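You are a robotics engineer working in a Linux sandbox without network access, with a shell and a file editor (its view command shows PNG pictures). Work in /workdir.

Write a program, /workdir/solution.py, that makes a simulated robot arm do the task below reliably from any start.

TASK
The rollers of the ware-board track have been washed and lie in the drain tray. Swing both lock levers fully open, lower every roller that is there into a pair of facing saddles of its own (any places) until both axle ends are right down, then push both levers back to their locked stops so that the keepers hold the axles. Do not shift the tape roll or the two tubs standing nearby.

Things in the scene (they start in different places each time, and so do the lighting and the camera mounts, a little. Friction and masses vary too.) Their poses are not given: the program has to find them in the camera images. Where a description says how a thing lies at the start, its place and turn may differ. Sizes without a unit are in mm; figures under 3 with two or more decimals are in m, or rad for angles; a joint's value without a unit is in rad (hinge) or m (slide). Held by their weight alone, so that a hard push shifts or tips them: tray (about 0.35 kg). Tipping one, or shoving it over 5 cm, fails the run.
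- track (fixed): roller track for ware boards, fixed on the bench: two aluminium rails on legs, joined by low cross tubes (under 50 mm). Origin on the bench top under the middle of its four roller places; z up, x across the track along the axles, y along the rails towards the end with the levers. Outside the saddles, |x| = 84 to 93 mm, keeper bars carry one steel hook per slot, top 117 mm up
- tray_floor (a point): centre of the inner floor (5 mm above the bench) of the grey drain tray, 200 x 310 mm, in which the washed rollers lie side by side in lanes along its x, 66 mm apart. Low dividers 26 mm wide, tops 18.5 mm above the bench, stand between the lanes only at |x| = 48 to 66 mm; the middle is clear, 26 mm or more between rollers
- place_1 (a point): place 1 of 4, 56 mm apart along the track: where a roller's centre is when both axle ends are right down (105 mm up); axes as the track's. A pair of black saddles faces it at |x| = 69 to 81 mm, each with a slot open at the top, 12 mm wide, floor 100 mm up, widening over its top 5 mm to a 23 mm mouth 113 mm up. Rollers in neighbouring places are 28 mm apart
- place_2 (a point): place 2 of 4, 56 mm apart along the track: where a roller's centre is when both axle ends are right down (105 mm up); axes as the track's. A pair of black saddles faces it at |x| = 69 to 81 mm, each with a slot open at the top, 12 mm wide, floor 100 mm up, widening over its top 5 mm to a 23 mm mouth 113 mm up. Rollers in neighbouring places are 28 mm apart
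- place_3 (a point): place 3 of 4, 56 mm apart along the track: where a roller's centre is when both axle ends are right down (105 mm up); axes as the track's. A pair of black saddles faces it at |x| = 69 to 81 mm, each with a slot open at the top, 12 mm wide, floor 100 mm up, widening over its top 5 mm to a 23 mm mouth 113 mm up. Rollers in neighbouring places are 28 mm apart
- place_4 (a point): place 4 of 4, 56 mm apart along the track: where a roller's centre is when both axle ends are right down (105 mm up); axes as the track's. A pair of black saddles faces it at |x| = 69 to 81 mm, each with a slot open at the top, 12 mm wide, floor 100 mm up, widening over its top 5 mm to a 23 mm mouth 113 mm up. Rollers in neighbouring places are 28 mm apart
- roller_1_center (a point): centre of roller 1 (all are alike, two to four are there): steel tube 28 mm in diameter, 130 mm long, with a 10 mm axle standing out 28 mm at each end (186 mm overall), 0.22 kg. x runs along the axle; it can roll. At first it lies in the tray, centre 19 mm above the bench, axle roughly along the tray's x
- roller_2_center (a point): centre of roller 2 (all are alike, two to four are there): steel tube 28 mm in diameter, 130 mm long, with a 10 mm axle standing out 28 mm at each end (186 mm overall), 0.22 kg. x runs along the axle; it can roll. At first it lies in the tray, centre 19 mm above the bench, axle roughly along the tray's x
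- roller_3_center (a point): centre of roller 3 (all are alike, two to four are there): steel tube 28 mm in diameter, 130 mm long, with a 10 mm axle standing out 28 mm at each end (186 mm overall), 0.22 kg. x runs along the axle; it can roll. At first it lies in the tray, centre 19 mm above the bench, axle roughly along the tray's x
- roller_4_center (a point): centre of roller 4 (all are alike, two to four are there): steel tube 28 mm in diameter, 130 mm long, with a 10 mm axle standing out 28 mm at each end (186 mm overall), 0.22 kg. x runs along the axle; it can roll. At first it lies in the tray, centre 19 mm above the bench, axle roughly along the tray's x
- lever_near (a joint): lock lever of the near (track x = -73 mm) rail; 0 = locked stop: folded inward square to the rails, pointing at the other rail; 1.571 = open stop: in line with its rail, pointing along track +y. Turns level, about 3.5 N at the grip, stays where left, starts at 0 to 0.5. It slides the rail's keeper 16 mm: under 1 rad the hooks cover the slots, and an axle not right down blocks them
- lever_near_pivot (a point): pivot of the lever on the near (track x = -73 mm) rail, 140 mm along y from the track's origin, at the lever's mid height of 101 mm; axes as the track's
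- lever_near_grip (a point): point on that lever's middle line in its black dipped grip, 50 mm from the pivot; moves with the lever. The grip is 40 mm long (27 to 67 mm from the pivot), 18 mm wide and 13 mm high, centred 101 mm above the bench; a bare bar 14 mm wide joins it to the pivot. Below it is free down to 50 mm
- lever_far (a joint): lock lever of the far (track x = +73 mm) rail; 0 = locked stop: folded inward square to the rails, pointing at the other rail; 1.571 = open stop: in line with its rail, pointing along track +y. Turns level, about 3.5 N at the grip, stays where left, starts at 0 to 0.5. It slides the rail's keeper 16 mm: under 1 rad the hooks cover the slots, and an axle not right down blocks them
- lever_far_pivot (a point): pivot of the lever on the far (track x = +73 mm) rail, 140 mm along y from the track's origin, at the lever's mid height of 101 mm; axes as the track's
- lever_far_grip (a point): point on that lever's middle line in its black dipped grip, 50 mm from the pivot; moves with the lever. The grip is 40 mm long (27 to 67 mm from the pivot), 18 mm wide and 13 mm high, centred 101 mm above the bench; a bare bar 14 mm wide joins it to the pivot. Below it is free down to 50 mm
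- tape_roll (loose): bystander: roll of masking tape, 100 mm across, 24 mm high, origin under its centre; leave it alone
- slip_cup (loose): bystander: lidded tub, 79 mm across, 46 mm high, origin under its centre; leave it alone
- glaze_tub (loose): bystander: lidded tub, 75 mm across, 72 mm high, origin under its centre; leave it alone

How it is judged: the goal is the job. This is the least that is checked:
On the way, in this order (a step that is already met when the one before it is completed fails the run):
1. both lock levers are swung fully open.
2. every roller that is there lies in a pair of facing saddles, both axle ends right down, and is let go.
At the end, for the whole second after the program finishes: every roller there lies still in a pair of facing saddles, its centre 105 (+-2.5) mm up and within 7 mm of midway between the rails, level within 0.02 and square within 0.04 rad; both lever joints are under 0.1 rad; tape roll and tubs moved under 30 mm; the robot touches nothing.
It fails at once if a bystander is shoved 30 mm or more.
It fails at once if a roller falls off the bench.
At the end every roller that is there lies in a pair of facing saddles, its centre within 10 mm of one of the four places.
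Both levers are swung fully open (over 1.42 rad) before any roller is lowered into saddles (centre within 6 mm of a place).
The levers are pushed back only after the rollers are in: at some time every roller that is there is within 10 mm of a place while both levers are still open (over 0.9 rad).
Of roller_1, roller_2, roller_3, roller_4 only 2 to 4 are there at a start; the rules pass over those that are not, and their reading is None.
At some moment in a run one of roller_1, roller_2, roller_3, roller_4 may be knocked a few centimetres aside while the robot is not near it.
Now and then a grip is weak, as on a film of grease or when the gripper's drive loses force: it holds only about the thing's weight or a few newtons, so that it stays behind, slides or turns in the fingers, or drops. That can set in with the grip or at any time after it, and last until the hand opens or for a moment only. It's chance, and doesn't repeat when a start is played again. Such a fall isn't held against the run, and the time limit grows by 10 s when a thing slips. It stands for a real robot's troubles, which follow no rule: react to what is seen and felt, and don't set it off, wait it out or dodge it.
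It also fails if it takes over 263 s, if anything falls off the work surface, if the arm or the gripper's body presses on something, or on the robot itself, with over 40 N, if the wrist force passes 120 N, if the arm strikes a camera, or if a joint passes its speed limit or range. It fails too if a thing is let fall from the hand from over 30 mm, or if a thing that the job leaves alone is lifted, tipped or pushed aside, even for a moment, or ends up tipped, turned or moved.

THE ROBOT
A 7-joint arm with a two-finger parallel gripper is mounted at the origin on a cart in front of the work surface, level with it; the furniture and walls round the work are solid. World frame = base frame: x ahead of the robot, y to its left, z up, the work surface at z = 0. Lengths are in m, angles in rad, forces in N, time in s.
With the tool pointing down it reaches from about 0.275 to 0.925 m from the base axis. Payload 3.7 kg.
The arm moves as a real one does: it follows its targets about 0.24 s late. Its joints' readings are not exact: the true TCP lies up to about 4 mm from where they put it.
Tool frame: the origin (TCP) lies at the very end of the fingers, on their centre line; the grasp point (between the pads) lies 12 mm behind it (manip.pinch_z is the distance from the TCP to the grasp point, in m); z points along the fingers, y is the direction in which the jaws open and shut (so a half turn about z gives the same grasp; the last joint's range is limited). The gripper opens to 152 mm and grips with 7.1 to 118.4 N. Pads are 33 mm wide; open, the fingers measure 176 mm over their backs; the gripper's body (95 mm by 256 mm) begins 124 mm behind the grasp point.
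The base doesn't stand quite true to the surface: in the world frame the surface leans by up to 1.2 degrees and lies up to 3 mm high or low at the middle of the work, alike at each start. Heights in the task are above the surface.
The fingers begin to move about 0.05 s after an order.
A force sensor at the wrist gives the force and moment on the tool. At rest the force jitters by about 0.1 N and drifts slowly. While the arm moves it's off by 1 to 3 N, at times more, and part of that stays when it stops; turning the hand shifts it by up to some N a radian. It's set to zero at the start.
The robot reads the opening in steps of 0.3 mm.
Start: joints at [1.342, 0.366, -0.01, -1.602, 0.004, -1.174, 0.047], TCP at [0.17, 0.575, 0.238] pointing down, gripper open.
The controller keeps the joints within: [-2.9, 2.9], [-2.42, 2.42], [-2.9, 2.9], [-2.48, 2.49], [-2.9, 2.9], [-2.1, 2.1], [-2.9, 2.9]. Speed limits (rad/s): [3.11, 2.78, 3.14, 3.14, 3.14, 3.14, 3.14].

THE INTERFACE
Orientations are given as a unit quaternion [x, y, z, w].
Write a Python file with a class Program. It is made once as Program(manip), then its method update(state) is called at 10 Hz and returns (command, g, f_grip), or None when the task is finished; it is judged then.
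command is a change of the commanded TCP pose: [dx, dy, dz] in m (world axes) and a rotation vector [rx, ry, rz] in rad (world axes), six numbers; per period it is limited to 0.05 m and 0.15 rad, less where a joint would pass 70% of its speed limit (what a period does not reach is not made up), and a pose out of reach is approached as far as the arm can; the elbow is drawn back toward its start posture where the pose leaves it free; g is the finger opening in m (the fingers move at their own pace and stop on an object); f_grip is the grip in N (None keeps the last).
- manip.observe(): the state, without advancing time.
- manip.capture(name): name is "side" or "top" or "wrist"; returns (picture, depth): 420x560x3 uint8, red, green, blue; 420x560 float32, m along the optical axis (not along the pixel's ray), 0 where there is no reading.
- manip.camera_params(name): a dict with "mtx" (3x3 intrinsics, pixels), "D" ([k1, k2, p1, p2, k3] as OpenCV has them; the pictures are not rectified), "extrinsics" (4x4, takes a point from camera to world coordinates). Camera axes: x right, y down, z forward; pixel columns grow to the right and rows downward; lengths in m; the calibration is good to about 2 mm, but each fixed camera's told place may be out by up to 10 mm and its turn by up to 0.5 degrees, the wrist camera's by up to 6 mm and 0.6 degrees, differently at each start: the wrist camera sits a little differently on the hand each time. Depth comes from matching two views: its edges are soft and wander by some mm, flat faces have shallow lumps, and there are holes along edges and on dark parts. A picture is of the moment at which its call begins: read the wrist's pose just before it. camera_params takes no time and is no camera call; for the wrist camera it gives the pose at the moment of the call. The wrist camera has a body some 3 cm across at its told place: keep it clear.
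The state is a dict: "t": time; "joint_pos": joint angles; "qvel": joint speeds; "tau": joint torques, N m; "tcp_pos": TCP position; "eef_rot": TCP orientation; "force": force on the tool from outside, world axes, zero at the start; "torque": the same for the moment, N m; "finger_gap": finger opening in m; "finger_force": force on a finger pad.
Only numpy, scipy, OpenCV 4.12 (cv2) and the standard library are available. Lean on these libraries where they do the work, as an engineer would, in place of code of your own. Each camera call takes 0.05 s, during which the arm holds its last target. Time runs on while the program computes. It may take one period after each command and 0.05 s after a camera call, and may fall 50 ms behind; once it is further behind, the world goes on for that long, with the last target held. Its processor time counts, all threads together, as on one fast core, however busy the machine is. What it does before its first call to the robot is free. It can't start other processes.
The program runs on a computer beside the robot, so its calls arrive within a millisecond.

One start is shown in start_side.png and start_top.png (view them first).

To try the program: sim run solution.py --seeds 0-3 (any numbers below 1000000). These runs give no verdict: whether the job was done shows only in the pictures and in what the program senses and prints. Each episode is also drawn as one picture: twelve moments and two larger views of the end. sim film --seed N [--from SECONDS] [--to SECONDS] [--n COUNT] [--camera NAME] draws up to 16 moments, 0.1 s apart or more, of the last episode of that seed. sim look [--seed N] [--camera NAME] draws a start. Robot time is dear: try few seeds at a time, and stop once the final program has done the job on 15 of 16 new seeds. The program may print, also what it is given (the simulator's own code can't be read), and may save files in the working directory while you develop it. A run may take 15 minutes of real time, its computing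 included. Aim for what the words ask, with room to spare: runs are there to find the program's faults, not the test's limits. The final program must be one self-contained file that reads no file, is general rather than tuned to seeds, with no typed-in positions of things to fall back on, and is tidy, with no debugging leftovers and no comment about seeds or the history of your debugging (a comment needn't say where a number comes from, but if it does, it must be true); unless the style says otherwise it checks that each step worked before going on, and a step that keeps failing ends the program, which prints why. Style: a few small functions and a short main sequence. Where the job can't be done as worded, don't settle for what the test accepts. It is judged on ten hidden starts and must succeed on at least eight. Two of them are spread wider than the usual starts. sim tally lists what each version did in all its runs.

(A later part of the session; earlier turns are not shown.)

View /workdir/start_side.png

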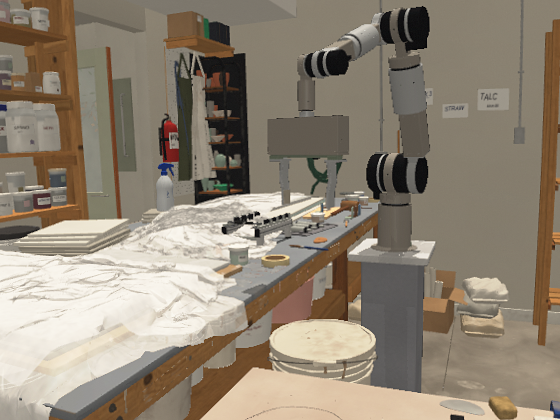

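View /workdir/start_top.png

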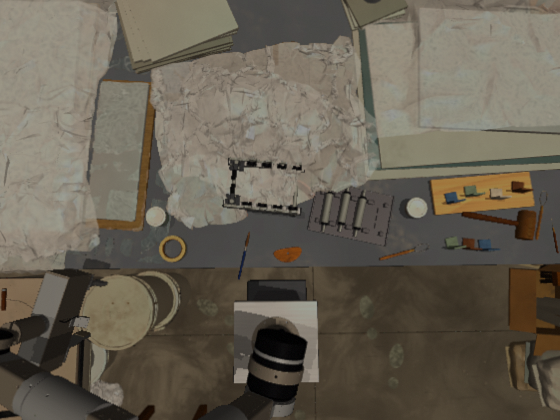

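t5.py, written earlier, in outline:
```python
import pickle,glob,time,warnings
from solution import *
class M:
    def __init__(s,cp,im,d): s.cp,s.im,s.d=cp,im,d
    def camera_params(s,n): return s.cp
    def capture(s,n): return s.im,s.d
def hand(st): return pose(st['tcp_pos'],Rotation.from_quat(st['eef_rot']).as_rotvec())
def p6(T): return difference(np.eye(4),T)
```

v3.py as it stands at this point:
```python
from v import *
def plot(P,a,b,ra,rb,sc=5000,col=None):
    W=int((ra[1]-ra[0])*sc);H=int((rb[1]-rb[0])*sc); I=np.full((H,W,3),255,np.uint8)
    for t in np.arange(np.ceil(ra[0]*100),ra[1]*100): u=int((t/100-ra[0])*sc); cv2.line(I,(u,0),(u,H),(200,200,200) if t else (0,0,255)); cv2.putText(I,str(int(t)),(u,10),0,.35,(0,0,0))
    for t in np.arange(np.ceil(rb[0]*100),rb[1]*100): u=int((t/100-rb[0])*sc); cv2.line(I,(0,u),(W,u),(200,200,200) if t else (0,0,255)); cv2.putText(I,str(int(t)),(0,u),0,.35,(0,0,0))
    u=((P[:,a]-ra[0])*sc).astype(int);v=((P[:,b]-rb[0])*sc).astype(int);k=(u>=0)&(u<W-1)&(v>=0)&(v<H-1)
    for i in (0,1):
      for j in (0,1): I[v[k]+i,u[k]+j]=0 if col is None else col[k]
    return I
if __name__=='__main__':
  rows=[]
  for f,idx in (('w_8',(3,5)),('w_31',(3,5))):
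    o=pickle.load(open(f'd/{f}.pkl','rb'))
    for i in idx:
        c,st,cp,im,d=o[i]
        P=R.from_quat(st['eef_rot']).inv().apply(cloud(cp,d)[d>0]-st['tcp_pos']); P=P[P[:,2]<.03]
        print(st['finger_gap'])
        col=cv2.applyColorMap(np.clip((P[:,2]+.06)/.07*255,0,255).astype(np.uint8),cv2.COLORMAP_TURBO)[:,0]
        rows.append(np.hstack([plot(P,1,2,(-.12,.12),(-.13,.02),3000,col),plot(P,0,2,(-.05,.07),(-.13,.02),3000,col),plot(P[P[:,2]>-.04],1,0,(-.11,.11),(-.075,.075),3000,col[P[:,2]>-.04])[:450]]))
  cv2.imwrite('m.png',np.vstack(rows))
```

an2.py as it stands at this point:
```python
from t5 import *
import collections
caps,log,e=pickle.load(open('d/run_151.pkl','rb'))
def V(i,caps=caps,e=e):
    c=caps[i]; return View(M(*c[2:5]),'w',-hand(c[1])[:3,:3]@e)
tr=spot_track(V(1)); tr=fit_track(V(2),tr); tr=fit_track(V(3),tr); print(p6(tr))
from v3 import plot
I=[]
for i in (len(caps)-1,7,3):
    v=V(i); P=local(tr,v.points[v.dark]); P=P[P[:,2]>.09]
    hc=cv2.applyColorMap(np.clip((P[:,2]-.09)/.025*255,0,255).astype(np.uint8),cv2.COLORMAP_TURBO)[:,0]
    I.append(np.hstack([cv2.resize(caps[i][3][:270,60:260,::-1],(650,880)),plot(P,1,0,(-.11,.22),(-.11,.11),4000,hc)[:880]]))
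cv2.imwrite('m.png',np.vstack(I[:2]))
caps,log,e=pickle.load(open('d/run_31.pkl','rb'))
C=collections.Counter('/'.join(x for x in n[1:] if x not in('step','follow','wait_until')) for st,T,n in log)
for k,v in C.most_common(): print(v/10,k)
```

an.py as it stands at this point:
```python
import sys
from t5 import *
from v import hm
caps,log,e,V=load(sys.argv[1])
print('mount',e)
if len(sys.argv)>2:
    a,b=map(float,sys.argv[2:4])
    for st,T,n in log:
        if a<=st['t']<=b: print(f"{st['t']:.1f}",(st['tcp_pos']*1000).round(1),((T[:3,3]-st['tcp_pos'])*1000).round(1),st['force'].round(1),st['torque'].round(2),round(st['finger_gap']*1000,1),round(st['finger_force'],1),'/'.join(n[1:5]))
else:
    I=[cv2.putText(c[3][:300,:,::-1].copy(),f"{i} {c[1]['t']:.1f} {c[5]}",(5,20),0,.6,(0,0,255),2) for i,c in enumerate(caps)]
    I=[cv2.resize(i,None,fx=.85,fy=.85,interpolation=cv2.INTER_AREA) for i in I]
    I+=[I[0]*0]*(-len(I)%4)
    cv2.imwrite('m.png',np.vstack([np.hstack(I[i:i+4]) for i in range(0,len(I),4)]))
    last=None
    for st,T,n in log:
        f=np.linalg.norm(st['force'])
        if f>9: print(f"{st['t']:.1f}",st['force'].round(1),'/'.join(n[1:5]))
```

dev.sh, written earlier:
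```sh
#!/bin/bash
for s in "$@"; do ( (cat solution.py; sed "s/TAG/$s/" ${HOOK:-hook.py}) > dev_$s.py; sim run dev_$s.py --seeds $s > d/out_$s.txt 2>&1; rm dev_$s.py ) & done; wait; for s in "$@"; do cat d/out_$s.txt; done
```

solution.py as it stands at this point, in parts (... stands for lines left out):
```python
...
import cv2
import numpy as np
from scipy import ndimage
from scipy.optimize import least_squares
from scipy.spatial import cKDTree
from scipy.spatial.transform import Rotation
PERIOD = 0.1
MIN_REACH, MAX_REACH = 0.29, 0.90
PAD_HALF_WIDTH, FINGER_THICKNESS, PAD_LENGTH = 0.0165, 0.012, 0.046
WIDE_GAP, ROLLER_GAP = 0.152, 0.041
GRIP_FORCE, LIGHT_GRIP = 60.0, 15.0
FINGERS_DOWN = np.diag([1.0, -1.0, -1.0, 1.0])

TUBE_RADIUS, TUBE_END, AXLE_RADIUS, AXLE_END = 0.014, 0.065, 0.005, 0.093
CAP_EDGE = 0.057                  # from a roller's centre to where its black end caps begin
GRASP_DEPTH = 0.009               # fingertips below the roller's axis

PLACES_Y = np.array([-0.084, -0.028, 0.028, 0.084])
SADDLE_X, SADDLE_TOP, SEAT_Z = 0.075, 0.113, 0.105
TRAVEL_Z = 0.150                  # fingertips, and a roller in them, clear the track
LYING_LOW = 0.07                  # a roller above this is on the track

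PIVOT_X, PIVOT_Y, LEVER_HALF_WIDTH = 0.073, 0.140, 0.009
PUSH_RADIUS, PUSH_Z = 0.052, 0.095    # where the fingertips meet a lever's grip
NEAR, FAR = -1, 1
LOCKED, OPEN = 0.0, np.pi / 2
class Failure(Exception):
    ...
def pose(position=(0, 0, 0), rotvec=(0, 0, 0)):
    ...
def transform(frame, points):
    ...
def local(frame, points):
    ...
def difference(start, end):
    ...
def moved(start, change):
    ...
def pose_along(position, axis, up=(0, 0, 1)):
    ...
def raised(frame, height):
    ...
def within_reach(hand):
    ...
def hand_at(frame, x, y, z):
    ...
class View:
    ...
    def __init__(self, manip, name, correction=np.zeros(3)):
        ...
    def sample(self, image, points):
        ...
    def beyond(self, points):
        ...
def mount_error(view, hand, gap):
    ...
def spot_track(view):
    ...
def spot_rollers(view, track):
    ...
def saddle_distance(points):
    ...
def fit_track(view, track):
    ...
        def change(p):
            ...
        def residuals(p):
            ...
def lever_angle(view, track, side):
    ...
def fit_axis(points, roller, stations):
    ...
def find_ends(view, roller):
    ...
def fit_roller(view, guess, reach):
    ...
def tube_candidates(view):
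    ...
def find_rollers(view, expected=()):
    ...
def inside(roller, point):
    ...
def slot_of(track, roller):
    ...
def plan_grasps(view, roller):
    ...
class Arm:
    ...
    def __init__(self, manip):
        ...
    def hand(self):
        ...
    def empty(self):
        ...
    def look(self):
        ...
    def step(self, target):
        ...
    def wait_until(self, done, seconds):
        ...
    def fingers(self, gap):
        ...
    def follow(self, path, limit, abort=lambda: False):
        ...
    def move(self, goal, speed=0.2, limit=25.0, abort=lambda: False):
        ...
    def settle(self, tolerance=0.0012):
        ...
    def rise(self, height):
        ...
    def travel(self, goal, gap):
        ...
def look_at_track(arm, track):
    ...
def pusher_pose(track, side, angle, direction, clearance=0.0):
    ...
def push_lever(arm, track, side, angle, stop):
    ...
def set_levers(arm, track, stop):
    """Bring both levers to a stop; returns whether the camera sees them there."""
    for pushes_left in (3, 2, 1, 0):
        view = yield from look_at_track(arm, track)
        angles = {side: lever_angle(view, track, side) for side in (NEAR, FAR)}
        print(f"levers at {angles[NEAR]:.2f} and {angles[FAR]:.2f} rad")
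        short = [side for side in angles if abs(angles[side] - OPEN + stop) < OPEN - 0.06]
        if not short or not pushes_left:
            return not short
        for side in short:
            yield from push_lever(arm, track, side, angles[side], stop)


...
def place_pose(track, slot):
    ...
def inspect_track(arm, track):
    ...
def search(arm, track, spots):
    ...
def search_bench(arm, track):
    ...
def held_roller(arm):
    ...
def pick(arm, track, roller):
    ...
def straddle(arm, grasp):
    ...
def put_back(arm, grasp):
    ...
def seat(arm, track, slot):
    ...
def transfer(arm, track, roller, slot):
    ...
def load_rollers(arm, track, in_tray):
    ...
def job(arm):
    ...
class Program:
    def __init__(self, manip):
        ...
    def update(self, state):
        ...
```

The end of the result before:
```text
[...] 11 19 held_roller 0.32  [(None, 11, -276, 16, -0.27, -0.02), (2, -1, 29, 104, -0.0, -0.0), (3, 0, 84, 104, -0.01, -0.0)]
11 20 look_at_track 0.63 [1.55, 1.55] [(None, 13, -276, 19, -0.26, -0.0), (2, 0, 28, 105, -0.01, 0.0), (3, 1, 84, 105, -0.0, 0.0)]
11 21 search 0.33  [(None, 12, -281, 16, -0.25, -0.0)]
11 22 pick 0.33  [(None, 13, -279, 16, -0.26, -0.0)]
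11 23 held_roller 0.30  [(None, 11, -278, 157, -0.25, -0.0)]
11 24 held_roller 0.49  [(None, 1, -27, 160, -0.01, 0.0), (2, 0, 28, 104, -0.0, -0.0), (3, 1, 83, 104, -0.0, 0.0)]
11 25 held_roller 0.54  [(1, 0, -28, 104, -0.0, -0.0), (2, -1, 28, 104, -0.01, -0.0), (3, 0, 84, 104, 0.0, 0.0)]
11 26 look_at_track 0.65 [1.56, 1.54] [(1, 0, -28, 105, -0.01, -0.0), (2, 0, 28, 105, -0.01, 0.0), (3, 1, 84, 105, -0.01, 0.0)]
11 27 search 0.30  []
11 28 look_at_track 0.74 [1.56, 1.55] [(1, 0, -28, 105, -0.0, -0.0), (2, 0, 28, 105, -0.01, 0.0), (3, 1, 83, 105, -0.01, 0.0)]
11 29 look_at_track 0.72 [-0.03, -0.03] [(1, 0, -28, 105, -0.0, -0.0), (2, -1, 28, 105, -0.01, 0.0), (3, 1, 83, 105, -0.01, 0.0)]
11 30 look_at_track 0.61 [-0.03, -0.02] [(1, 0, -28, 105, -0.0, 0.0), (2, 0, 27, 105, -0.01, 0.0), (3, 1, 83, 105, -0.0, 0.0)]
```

```bash
cd /workdir; sed -i 's/^GRASP_DEPTH = 0.009 /GRASP_DEPTH = 0.010 /' solution.py; ./dev.sh 190 106 142 150
```

```text
seed 190: ran (168.72 s, 10.32 s of it while the program computed)
  peaks (forces smoothed over 0.04 s; joint_speed as a share of its limit): {'wrist_N': 17.99, 'joint_speed': 0.18}
  printed:
    levers at 0.40 and 0.27 rad
    levers at 1.55 and 1.55 rad
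    39 s: 0 of 4 rollers seated
      held [ 0.0185 -0.0003 -0.0081  0.0001 -0.0115  0.0114]
      held [ 0.018  -0.0003 -0.008   0.0001 -0.0091  0.013 ]
      down [ 0.0007  0.0003 -0.0014 -0.0008 -0.0016  0.0068]
    64 s: 1 of 4 rollers seated
      held [ 0.03   -0.0002 -0.0081  0.0001 -0.0105  0.0183]
      held [ 0.03   -0.0001 -0.0081  0.0001 -0.0108  0.016 ]
      down [-0.0003  0.0001 -0.0011 -0.0008 -0.002   0.0045]
    89 s: 2 of 4 rollers seated
      held [ 0.0305 -0.0004 -0.0083  0.     -0.0091  0.0036]
      held [ 0.03   -0.0004 -0.0083  0.     -0.0077  0.0015]
      down [-0.0003  0.     -0.0008 -0.0009 -0.0017  0.0003]
    115 s: 3 of 4 rollers seated
      held [ 0.0305 -0.0006 -0.0079 -0.     -0.0089 -0.0029]
      held [ 0.03   -0.0006 -0.008  -0.     -0.0089 -0.0037]
      down [-0.0003 -0.0003 -0.0006 -0.0005 -0.0022  0.0027]
    140 s: 4 of 4 rollers seated
    levers at 1.56 and 1.54 rad
    levers at -0.04 and -0.02 rad
    done: 4 rollers seated and locked in
seed 190 drawn, picture: /workdir/pics/film_35_190.png
1 run
seed 106: ran (127.68 s, 5.88 s of it while the program computed)
  peaks (forces smoothed over 0.04 s; joint_speed as a share of its limit): {'wrist_N': 15.59, 'joint_speed': 0.33}
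  printed:
    levers at 0.32 and 0.18 rad
    levers at 1.56 and 1.53 rad
    41 s: 0 of 2 rollers seated
      held [ 0.0005  0.0005 -0.008   0.      0.0038 -0.0047]
      held [ 0.0005  0.0001 -0.0081 -0.      0.0015  0.0027]
      down [ 0.0003  0.0001 -0.0023 -0.0006 -0.0068  0.0044]
    69 s: 1 of 2 rollers seated
      held [-0.001  -0.0001 -0.0077 -0.      0.0051  0.0083]
      held [-0.0005  0.0003 -0.0077  0.      0.0056 -0.0012]
      down [-0.0002  0.0002 -0.0019 -0.001  -0.007   0.0058]
    98 s: 2 of 2 rollers seated
    levers at 1.57 and 1.53 rad
    levers at -0.05 and -0.03 rad
    done: 2 rollers seated and locked in
seed 106 drawn, picture: /workdir/pics/film_36_106.png
1 run
seed 142: ran (198.67 s, 12.53 s of it while the program computed)
  peaks (forces smoothed over 0.04 s; joint_speed as a share of its limit): {'wrist_N': 24.0, 'joint_speed': 0.24}
  printed:
    levers at 0.30 and 0.43 rad
    levers at 1.51 and 1.55 rad
    levers at 1.53 and 1.54 rad
    52 s: 0 of 4 rollers seated
      held [-0.0005 -0.0002 -0.0079 -0.     -0.0084 -0.0013]
      held [-0.0015 -0.0004 -0.0078  0.     -0.0057  0.0015]
      down [ 0.0013  0.0001 -0.0015 -0.0012  0.0027  0.0092]
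    81 s: 1 of 4 rollers seated
      held [-0.0005 -0.0004 -0.008  -0.     -0.0041 -0.0016]
      held [-0.0005 -0.0001 -0.0046 -0.     -0.0063 -0.0051]
      down [ 0.0007  0.0004 -0.0013 -0.0014  0.0029  0.003 ]
    110 s: 2 of 4 rollers seated
      held [ 0.0005 -0.0003 -0.0079 -0.     -0.0026 -0.0032]
      held [ 0.     -0.0001 -0.008  -0.     -0.0035 -0.0086]
      down [ 0.0007 -0.0002 -0.0011 -0.0014  0.0011  0.0071]
    141 s: 3 of 4 rollers seated
      held [ 0.0255  0.     -0.0079  0.     -0.0045  0.0087]
      held [ 0.0255  0.0001 -0.0079  0.     -0.0052  0.0059]
      down [ 0.0003 -0.0003 -0.001  -0.0015 -0.0001  0.0013]
    169 s: 4 of 4 rollers seated
    levers at 1.52 and 1.54 rad
    levers at -0.05 and -0.04 rad
    done: 4 rollers seated and locked in
seed 142 drawn, picture: /workdir/pics/film_34_142.png
1 run
seed 150: ran (180.87 s, 14.17 s of it while the program computed)
  peaks (forces smoothed over 0.04 s; joint_speed as a share of its limit): {'wrist_N': 16.15, 'joint_speed': 0.19}
  printed:
    levers at 0.15 and 0.20 rad
    levers at 1.55 and 1.55 rad
    40 s: 0 of 4 rollers seated
      held [-0.0015 -0.0002 -0.0077  0.      0.0002 -0.0019]
      held [-0.0015 -0.0005 -0.0077 -0.      0.0019  0.0015]
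      down [ 0.0002 -0.0002 -0.0017 -0.001  -0.0045  0.0148]
    68 s: 1 of 4 rollers seated
      held [-0.0015 -0.0008 -0.0079 -0.      0.0001  0.0096]
      held [-0.0015 -0.0004 -0.0078 -0.      0.0015  0.0046]
      down [ 0.0002  0.0003 -0.0017 -0.0009 -0.0034  0.0048]
    96 s: 2 of 4 rollers seated
      held [-0.002  -0.0005 -0.0079 -0.      0.0035  0.0008]
      held [-0.0015 -0.0003 -0.008   0.      0.0022 -0.0014]
      down [ 0.0002  0.0001 -0.0017 -0.001  -0.002   0.0057]
    125 s: 3 of 4 rollers seated
      held [-0.002  -0.0004 -0.0078 -0.      0.0033  0.0011]
      held [-0.0015 -0.0008 -0.0078 -0.      0.0032  0.0082]
      down [ 0.0002 -0.0005 -0.002  -0.001  -0.0049  0.0091]
    152 s: 4 of 4 rollers seated
    levers at 1.54 and 1.55 rad
    levers at -0.04 and -0.02 rad
    done: 4 rollers seated and locked in
seed 150 drawn, picture: /workdir/pics/film_33_150.png
1 run
```

```bash
cd /workdir; cat > an2.py <<'E'
from t5 import *
from v3 import plot
I=[]
for tag,k in ((142,6),(106,6)):
  caps,log,e,V=load(tag)
  tr=spot_track(V(1)); tr=fit_track(V(2),tr); print(p6(tr)); tr=fit_track(V(3),tr); print(p6(tr))
  i=[i for i,c in enumerate(caps) if c[5]=='look_at_track'][3]
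  v=V(i); P=local(tr,v.points[v.grey<.7*np.percentile(v.grey,95)]); P=P[P[:,2]>.098]
  hc=cv2.applyColorMap(np.clip((P[:,2]-.098)/.016*255,0,255).astype(np.uint8),cv2.COLORMAP_TURBO)[:,0]
  I.append(np.hstack([cv2.resize(caps[i][3][:270,60:260,::-1],(650,880)),plot(P,1,0,(-.11,.22),(-.11,.11),4000,hc)[:880]]))
cv2.imwrite('m.png',np.vstack(I[:2]))
E
python3 an2.py;  python3 an.py 142 20 29 | cut -c1-130 | awk 'NR%3==0'; python3 an.py 142 92 100 | cut -c1-130 | awk 'NR%3==0'
```

View /workdir/m.png

```text
[0.4651 0.1124 0.0054 0.0208 0.0001 0.1432]
[ 0.4652  0.112   0.0054  0.0208 -0.0015  0.1433]
[ 0.5095  0.0586  0.0044  0.0218 -0.0041 -0.0122]
[ 0.5094  0.0588  0.0043  0.0224 -0.0032 -0.0111]
20.1 [422.8 270.7 103.9] [-8.3 10.  -0.1] [ 1.6 -4.6 -0.5] [-1.26 -0.39  0.07] 0.6 1.6 set_levers/push_lever/follow/step
20.4 [416.5 280.3 104. ] [-11.4   7.3   0. ] [ 1.8 -4.  -0.2] [-1.06 -0.52  0.05] 0.6 1.5 set_levers/push_lever/follow/step
20.7 [407.6 288.6 103.6] [-8.4  1.9  0.4] [ 3.3 -1.7  1.8] [-0.52 -0.76  0.  ] 0.6 1.6 set_levers/push_lever/follow/step
21.0 [399.1 291.6 104.5] [-3.3  0.2 -0.4] [ 2.6 -2.4 -0.7] [-0.69 -0.7   0.01] 0.6 1.2 set_levers/push_lever/follow/step
21.3 [396.1 293.3 104.8] [-3.7 -0.4 -0.6] [ 2.9 -1.1 -0.8] [-0.3  -0.74 -0.01] 0.6 1.3 set_levers/push_lever/follow/step
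21.6 [393.1 293.4 104.8] [-3.7  0.5 -0.7] [ 3.1  0.  -2.5] [-0.06 -0.8  -0.02] 0.6 1.4 set_levers/push_lever/follow/step
21.9 [391.2 293.5 105. ] [-4.2  1.3 -0.8] [ 8.2 -3.7 -4.8] [-1.01 -2.22  0.05] 0.6 3.6 set_levers/push_lever/follow/step
22.2 [391.2 293.6 105.2] [-0.  -0.  -0.2] [10.  -3.5 -7.5] [-0.93 -2.83  0.03] 0.6 4.6 set_levers/push_lever/follow/step
22.5 [391.2 293.5 105.3] [ 4.9  0.5 -0.7] [ 6.6  0.9 -6. ] [ 0.24 -1.84 -0.01] 0.6 3.2 set_levers/push_lever/move/follow
22.8 [391.9 294.1 105.9] [ 9.1  0.4 -1.8] [-0.2 -0.5 -0.8] [-0.07  0.08  0.01] 0.6 0.0 set_levers/push_lever/move/follow
23.1 [399.6 295.5 105.8] [ 1.5 -1.  -1.6] [ 0.3 -0.2 -0.1] [-0.05 -0.01  0.  ] 0.6 0.0 set_levers/push_lever/settle/wait_until
23.4 [401.1 294.9 104.9] [-0.  -0.4  5.9] [ 0.2 -0.2 -0.1] [-0.06 -0.01  0.  ] 0.6 0.0 set_levers/push_lever/travel/rise
23.7 [399.7 294.3 107.6] [ 1.4  0.3 28.2] [-0.3  0.1 -1. ] [0.02 0.02 0.  ] 0.6 0.0 set_levers/push_lever/travel/rise
24.0 [401.3 294.7 132.5] [-0.2 -0.1 17.5] [0.2 0.1 0.3] [-0.06 -0.01  0.01] 0.6 0.0 set_levers/push_lever/travel/rise
24.3 [402.1 294.2 148.4] [-1.1  0.4  1.6] [ 0.2 -0.2  0.3] [-0.05 -0.    0.  ] 0.6 0.0 set_levers/push_lever/travel/rise
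24.6 [401.4 294.7 150.3] [ 11.4 -10.9   1.4] [ 0.5 -0.2 -0.3] [-0.04  0.02  0.01] 0.6 0.0 set_levers/push_lever/travel/move
24.9 [411.2 287.8 154.1] [ 27.3 -27.5   1.2] [-0.1  0.5  0. ] [-0.01  0.06  0.01] 0.6 0.0 set_levers/push_lever/travel/move
25.2 [437.3 262.9 158.2] [ 19.6 -19.5  -0.3] [ 0.5 -0.5 -0.5] [-0.08 -0.    0.01] 0.6 0.0 set_levers/push_lever/travel/move
25.5 [454.6 246.  158.2] [ 3.7 -3.8 -0.1] [ 0.8 -0.4 -0.4] [-0.1  -0.04  0.01] 0.6 0.0 set_levers/push_lever/travel/move
25.8 [458.4 242.  158.9] [-0.1  0.2 -1.9] [ 0.4 -0.2  0.3] [-0.06 -0.01  0.01] 0.6 0.0 set_levers/push_lever/move/follow
26.1 [459.  240.8 158.3] [ -0.7   1.4 -16.3] [ 0.4 -0.3  0.5] [-0.06 -0.03  0.  ] 0.6 0.0 set_levers/push_lever/move/follow
26.4 [461.  243.3 145.5] [ -2.7  -1.1 -26.4] [ 0.  -0.1  0. ] [-0.06  0.02  0.01] 0.6 0.0 set_levers/push_lever/move/follow
26.7 [458.8 242.7 122.7] [ -0.5  -0.5 -18.5] [ 0.5 -0.3 -0.3] [-0.05  0.01  0.01] 0.6 0.0 set_levers/push_lever/move/follow
27.0 [458.5 242.5 107.3] [-0.1 -0.4 -4.3] [ 0.4 -0.  -0.6] [-0.06  0.01  0.01] 0.6 0.0 set_levers/push_lever/move/follow
27.3 [458.7 242.7 104.3] [ 1.9  3.3 -1.2] [ 0.3 -0.1  0.2] [-0.05  0.    0.01] 0.6 0.0 set_levers/push_lever/follow/step
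27.6 [457.6 243.3 101.7] [ 0.9 11.7  1.6] [ 0.2 -0.1 -0. ] [-0.04 -0.02  0.  ] 0.6 0.0 set_levers/push_lever/follow/step
27.9 [460.  252.4 103.3] [-1.9 12.4  0.2] [ 2.1 -4.4 -1.2] [-1.32 -0.49 -0.09] 0.6 1.8 set_levers/push_lever/follow/step
28.2 [458.6 263.2 103.9] [ 1.2 11.8 -0.1] [ 1.5 -4.7 -0.3] [-1.37 -0.27 -0.08] 0.6 1.7 set_levers/push_lever/follow/step
28.5 [459.7 274.2 104.3] [ 4.2 10.9 -0.3] [ 0.4 -4.9 -0.3] [-1.27 -0.03 -0.05] 0.6 1.6 set_levers/push_lever/follow/step
28.8 [463.4 284.5 104.6] [ 6.8 10.2 -0.4] [-0.5 -4.6  0. ] [-1.19  0.19 -0.04] 0.6 1.5 set_levers/push_lever/follow/step
92.2 [ 472.  -237.7  144.9] [-0.2 -0.2  3.1] [ 0.2 -0.3 -2. ] [-0.01 -0.01  0.  ] 27.3 60.0 load_rollers/transfer/pick/move
92.8 [ 471.5 -237.8  148.7] [ 0.2  5.4 -0.6] [-0.  -0.9 -2.7] [-0.08  0.04  0.01] 27.3 60.0 load_rollers/transfer/seat/move
93.1 [ 474.2 -235.1  151. ] [-3.3 30.5 -2.2] [-0.  -1.4 -1.8] [-0.15  0.05  0.01] 27.3 60.0 load_rollers/transfer/seat/move
93.4 [ 471.2 -207.2  150.3] [-1.6 50.3 -0.2] [ 0.1 -0.4 -2.2] [-0.08 -0.01  0.01] 27.3 60.0 load_rollers/transfer/seat/move
93.7 [ 470.5 -160.7  151. ] [-2.5 65.6  0.7] [ 0.8 -0.6 -2.4] [-0.06 -0.01  0.01] 27.3 60.0 load_rollers/transfer/seat/move
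94.0 [ 469.2 -100.9  152.6] [-3.  73.3  0.9] [ 0.4 -0.1 -2.4] [-0.05  0.01  0.  ] 27.3 60.0 load_rollers/transfer/seat/move
94.3 [467.5 -34.7 154.4] [-3.  71.6  0.8] [ 0.7  0.1 -2. ] [-0.02  0.   -0.  ] 27.3 60.0 load_rollers/transfer/seat/move
94.6 [465.5  29.8 156.1] [-2.5 60.4  0.5] [ 0.3  0.3 -2.5] [-0.01  0.    0.  ] 27.3 60.0 load_rollers/transfer/seat/move
94.9 [461.6  83.6 156.5] [ 0.5 41.7  1.1] [ 1.   0.1 -1.9] [0.01 0.   0.01] 27.3 60.0 load_rollers/transfer/seat/move
95.2 [463.5 120.7 160.5] [-1.7 16.7 -2.7] [ 0.7 -0.1 -1.9] [ 0.04 -0.04 -0.  ] 27.3 60.0 load_rollers/transfer/seat/move
95.5 [462.1 138.1 158.7] [-0.4 -0.6 -0.8] [-0.1  0.4 -2.5] [0.06 0.01 0.  ] 27.3 60.0 load_rollers/transfer/seat/move
95.8 [462.7 136.6 158.7] [-0.9  0.9 -0.9] [-0.1 -0.  -2.7] [-0.03  0.01 -0.02] 27.3 60.0 load_rollers/transfer/seat/settle
96.1 [462.1 137.5 158.6] [-0.4 -0.1 -0.7] [ 0.3  0.  -2.4] [-0.07  0.01  0.01] 27.3 60.0 load_rollers/transfer/seat/settle
96.4 [462.  137.8 158.6] [-0.3 -0.4 -0.7] [ 0.2  0.1 -2.4] [-0.06  0.01  0.  ] 27.3 60.0 load_rollers/transfer/seat/settle
96.7 [462.  137.9 158.6] [-0.2 -0.4 -0.7] [ 0.3 -0.  -2.4] [-0.07  0.01  0.01] 27.3 60.0 load_rollers/transfer/seat/settle
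97.3 [461.8 137.8 158.3] [ -0.   -0.3 -10. ] [ 0.3 -0.  -2.1] [-0.07  0.    0.  ] 27.3 60.0 load_rollers/transfer/seat/move
97.6 [466.  139.4 152.5] [ -4.3  -1.7 -18. ] [ 1.3  0.3 -1.6] [-0.02 -0.12  0.  ] 27.3 60.0 load_rollers/transfer/seat/move
97.9 [462.5 138.3 137.8] [-0.7 -0.6 -4.5] [ 0.4 -0.5 -2.9] [-0.06  0.03 -0.  ] 27.3 60.0 load_rollers/transfer/seat/move
98.2 [462.1 138.1 134.6] [-0.4 -0.5 -1.3] [ 0.3 -0.2 -2.3] [-0.06  0.01  0.  ] 27.3 60.0 load_rollers/transfer/seat/settle
98.5 [461.4 137.9 133.9] [ 0.3 -0.3 -0.6] [ 0.3 -0.2 -2.3] [-0.06  0.02  0.01] 27.3 60.0 load_rollers/transfer/seat/settle
98.8 [460.6 137.6 133.3] [ 1.1  0.  -0. ] [ 0.3 -0.3 -2.3] [-0.06  0.02  0.01] 27.3 60.0 load_rollers/transfer/seat/settle
99.1 [459.9 137.3 132.9] [1.9 0.3 0.4] [ 0.4 -0.4 -2.2] [-0.06  0.    0.01] 27.3 60.0 load_rollers/transfer/seat/settle
99.4 [461.  137.7 133.4] [ 0.8 -0.1 -0.5] [ 0.5 -0.2 -2.4] [-0.05 -0.01  0.01] 27.3 60.0 load_rollers/transfer/seat/move
99.7 [461.7 138.  133.5] [ 0.1 -0.3 -2.5] [ 0.2  0.1 -2.4] [-0.06  0.01  0.  ] 27.3 60.0 load_rollers/transfer/seat/move
```

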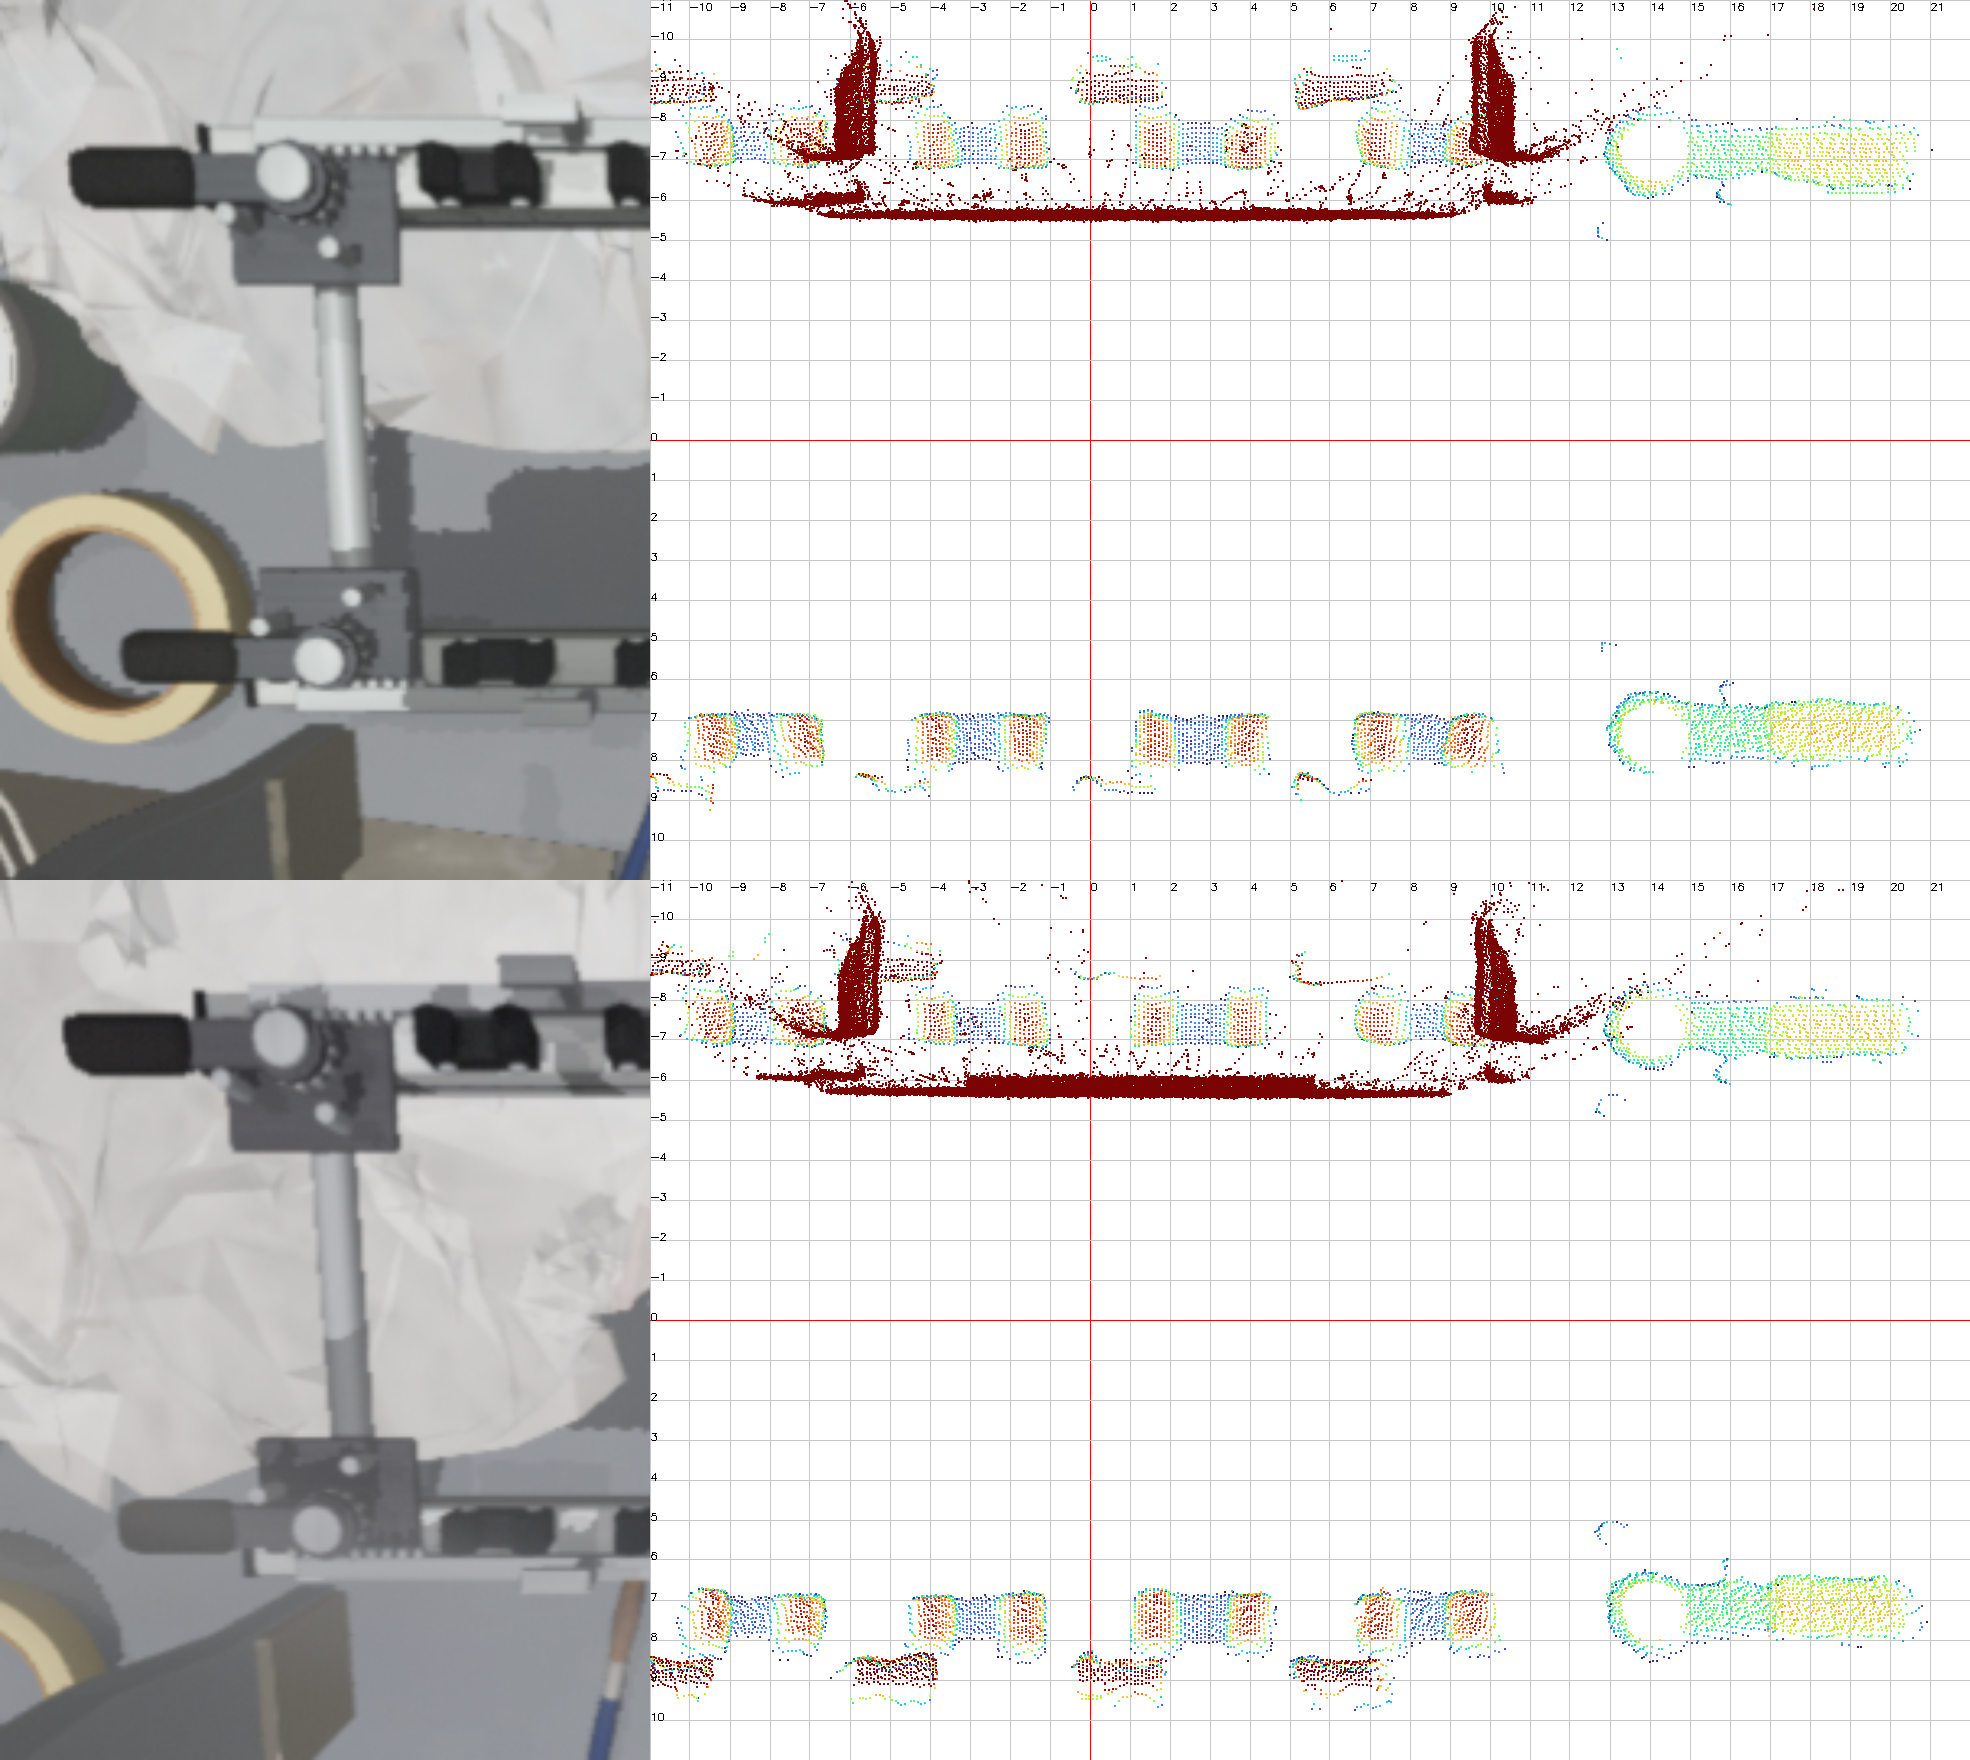

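```bash
cd /workdir; python3 - <<'E'
s=open('solution.py').read()
a="        short = [side for side in angles if abs(angles[side] - OPEN + stop) < OPEN - 0.06]\n"
assert a in s
s=s.replace(a,"        short = [side for side, angle in angles.items() if (angle < 1.48 if stop == OPEN else angle > 0.04)]\n")
open('solution.py','w').write(s)
h=open('hook.py').read()
h=h.replace("        return r\n","""        if r is not None and 'transfer' in names and not s.arm.empty() and st['finger_force']>5 and not hasattr(s,'n'):
            z=st['tcp_pos'][2]; y=st['tcp_pos'][1]
            if {14:z>.07, 26:y>-.12 and z>.12, 35:y>.03 and z>.12, 20:y>-.13 and z>.12}[TAG]: s.n=2; print('INJECT',st['t'],st['tcp_pos'])
        if r is not None and getattr(s,'n',0)>0: s.n-=1; r=(r[0],.031,r[2])
        return r
""") if 0 else h[:h.rindex("        return r\n")]+"""        if r is not None and 'transfer' in names and not s.arm.empty() and st['finger_force']>5 and not hasattr(s,'n'):
            z=st['tcp_pos'][2]; y=st['tcp_pos'][1]
            if {14:z>.07, 26:y>-.15 and z>.12, 35:y>.0 and z>.12, 37:y>-.06 and z>.12}[TAG]: s.n=2; print('INJECT',st['t'],st['tcp_pos'])
        if r is not None and getattr(s,'n',0)>0: s.n-=1; r=(r[0],.031,r[2])
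        return r
"""
open('hook_drop.py','w').write(h)
E
HOOK=hook_drop.py ./dev.sh 14 26 35 37
```

```text
seed 14: ran (144.41 s, 7.06 s of it while the program computed)
  peaks (forces smoothed over 0.04 s; joint_speed as a share of its limit): {'wrist_N': 20.21, 'joint_speed': 0.21}
  printed:
    levers at 0.05 and 0.41 rad
    levers at 1.57 and 1.54 rad
    41 s: 0 of 2 rollers seated
    INJECT 50.1667 [ 0.4687834  -0.18767162  0.07617598]
    the roller did not come up with the hand
    60 s: 0 of 2 rollers seated
      held [-0.001  -0.0005 -0.0083  0.     -0.0033  0.0069]
      held [-0.001  -0.0004 -0.0083  0.     -0.0033  0.0055]
      down [ 0.0002  0.0002 -0.0011 -0.0008  0.0004  0.0029]
    87 s: 1 of 2 rollers seated
      held [-0.0005 -0.0004 -0.0086  0.     -0.0001  0.0084]
      held [-0.0005 -0.0004 -0.0086 -0.      0.0001  0.009 ]
      down [ 0.0002  0.0001 -0.0009 -0.0009  0.001   0.0055]
    115 s: 2 of 2 rollers seated
    levers at 1.56 and 1.54 rad
    levers at -0.03 and -0.02 rad
    done: 2 rollers seated and locked in
seed 14 drawn, picture: /workdir/pics/film_40_14.png
1 run
seed 26: ran (126.05 s, 7.4 s of it while the program computed)
  peaks (forces smoothed over 0.04 s; joint_speed as a share of its limit): {'wrist_N': 19.36, 'joint_speed': 0.37}
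  printed:
    levers at 0.31 and 0.10 rad
    levers at 1.56 and 1.54 rad
    42 s: 0 of 2 rollers seated
      held [ 0.0005 -0.0001 -0.0083 -0.      0.0056  0.0054]
    INJECT 54.6667 [ 0.50085601 -0.12826805  0.15238488]
    the roller has dropped
    62 s: 0 of 2 rollers seated
      held [ 0.0015 -0.0002 -0.0064 -0.      0.0085  0.0083]
      held [-0.      0.0001 -0.0063 -0.      0.0089  0.0023]
      down [ 0.0017  0.0009 -0.0008 -0.0007 -0.0004 -0.0077]
    88 s: 1 of 2 rollers seated
    stopped: a roller is missing and cannot be found
seed 26 drawn, picture: /workdir/pics/film_39_26.png
1 run
seed 35: stopped at 100.32 s: the force at the wrist passed 120 N (100.32 s, 6.44 s of it while the program computed)
  peaks (forces smoothed over 0.04 s; joint_speed as a share of its limit): {'wrist_N': 123.0, 'joint_speed': 0.22}
  printed:
    levers at 0.47 and 0.46 rad
    levers at 1.56 and 1.54 rad
    41 s: 0 of 2 rollers seated
      held [-0.001  -0.     -0.009   0.      0.0007 -0.0071]
    INJECT 54.575 [0.49619135 0.00118204 0.15318295]
    the roller has dropped
    62 s: 0 of 2 rollers seated
      held [-0.0015 -0.0002 -0.0088  0.      0.0018 -0.0032]
      held [ 0.      0.0001 -0.0089 -0.     -0.0001 -0.0099]
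      down [-0.0008 -0.0001 -0.0008 -0.0013  0.001  -0.0004]
    89 s: 1 of 2 rollers seated
    the fingers were stopped above the roller
    the fingers were stopped above the roller
seed 35 drawn, picture: /workdir/pics/film_38_35.png
1 run
seed 37: ran (177.41 s, 9.91 s of it while the program computed)
  peaks (forces smoothed over 0.04 s; joint_speed as a share of its limit): {'wrist_N': 18.09, 'joint_speed': 0.35}
  printed:
    levers at 0.12 and -0.01 rad
    levers at 1.56 and 1.54 rad
    47 s: 0 of 2 rollers seated
      held [-0.003   0.0003 -0.0076  0.      0.0016 -0.0027]
    INJECT 59.6917 [ 0.47680121 -0.05233792  0.1553876 ]
    the roller has dropped
    68 s: 0 of 2 rollers seated
    the roller did not come up with the hand
    89 s: 0 of 2 rollers seated
      held [-0.001   0.0002 -0.0069  0.      0.0035 -0.0073]
      held [-0.      0.0002 -0.0069  0.      0.0042 -0.0021]
      down [ 0.0008  0.0018 -0.0016 -0.0019 -0.0003  0.0049]
    120 s: 1 of 2 rollers seated
      held [ 0.0065  0.0001 -0.0077 -0.      0.0009  0.0008]
      held [ 0.006   0.0003 -0.0077  0.      0.0015 -0.0019]
      down [ 0.0003  0.0013 -0.0018 -0.0025 -0.0011  0.0092]
    148 s: 2 of 2 rollers seated
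    levers at 1.56 and 1.54 rad
    levers at -0.04 and -0.03 rad
    done: 2 rollers seated and locked in
seed 37 drawn, picture: /workdir/pics/film_37_37.png
1 run
```

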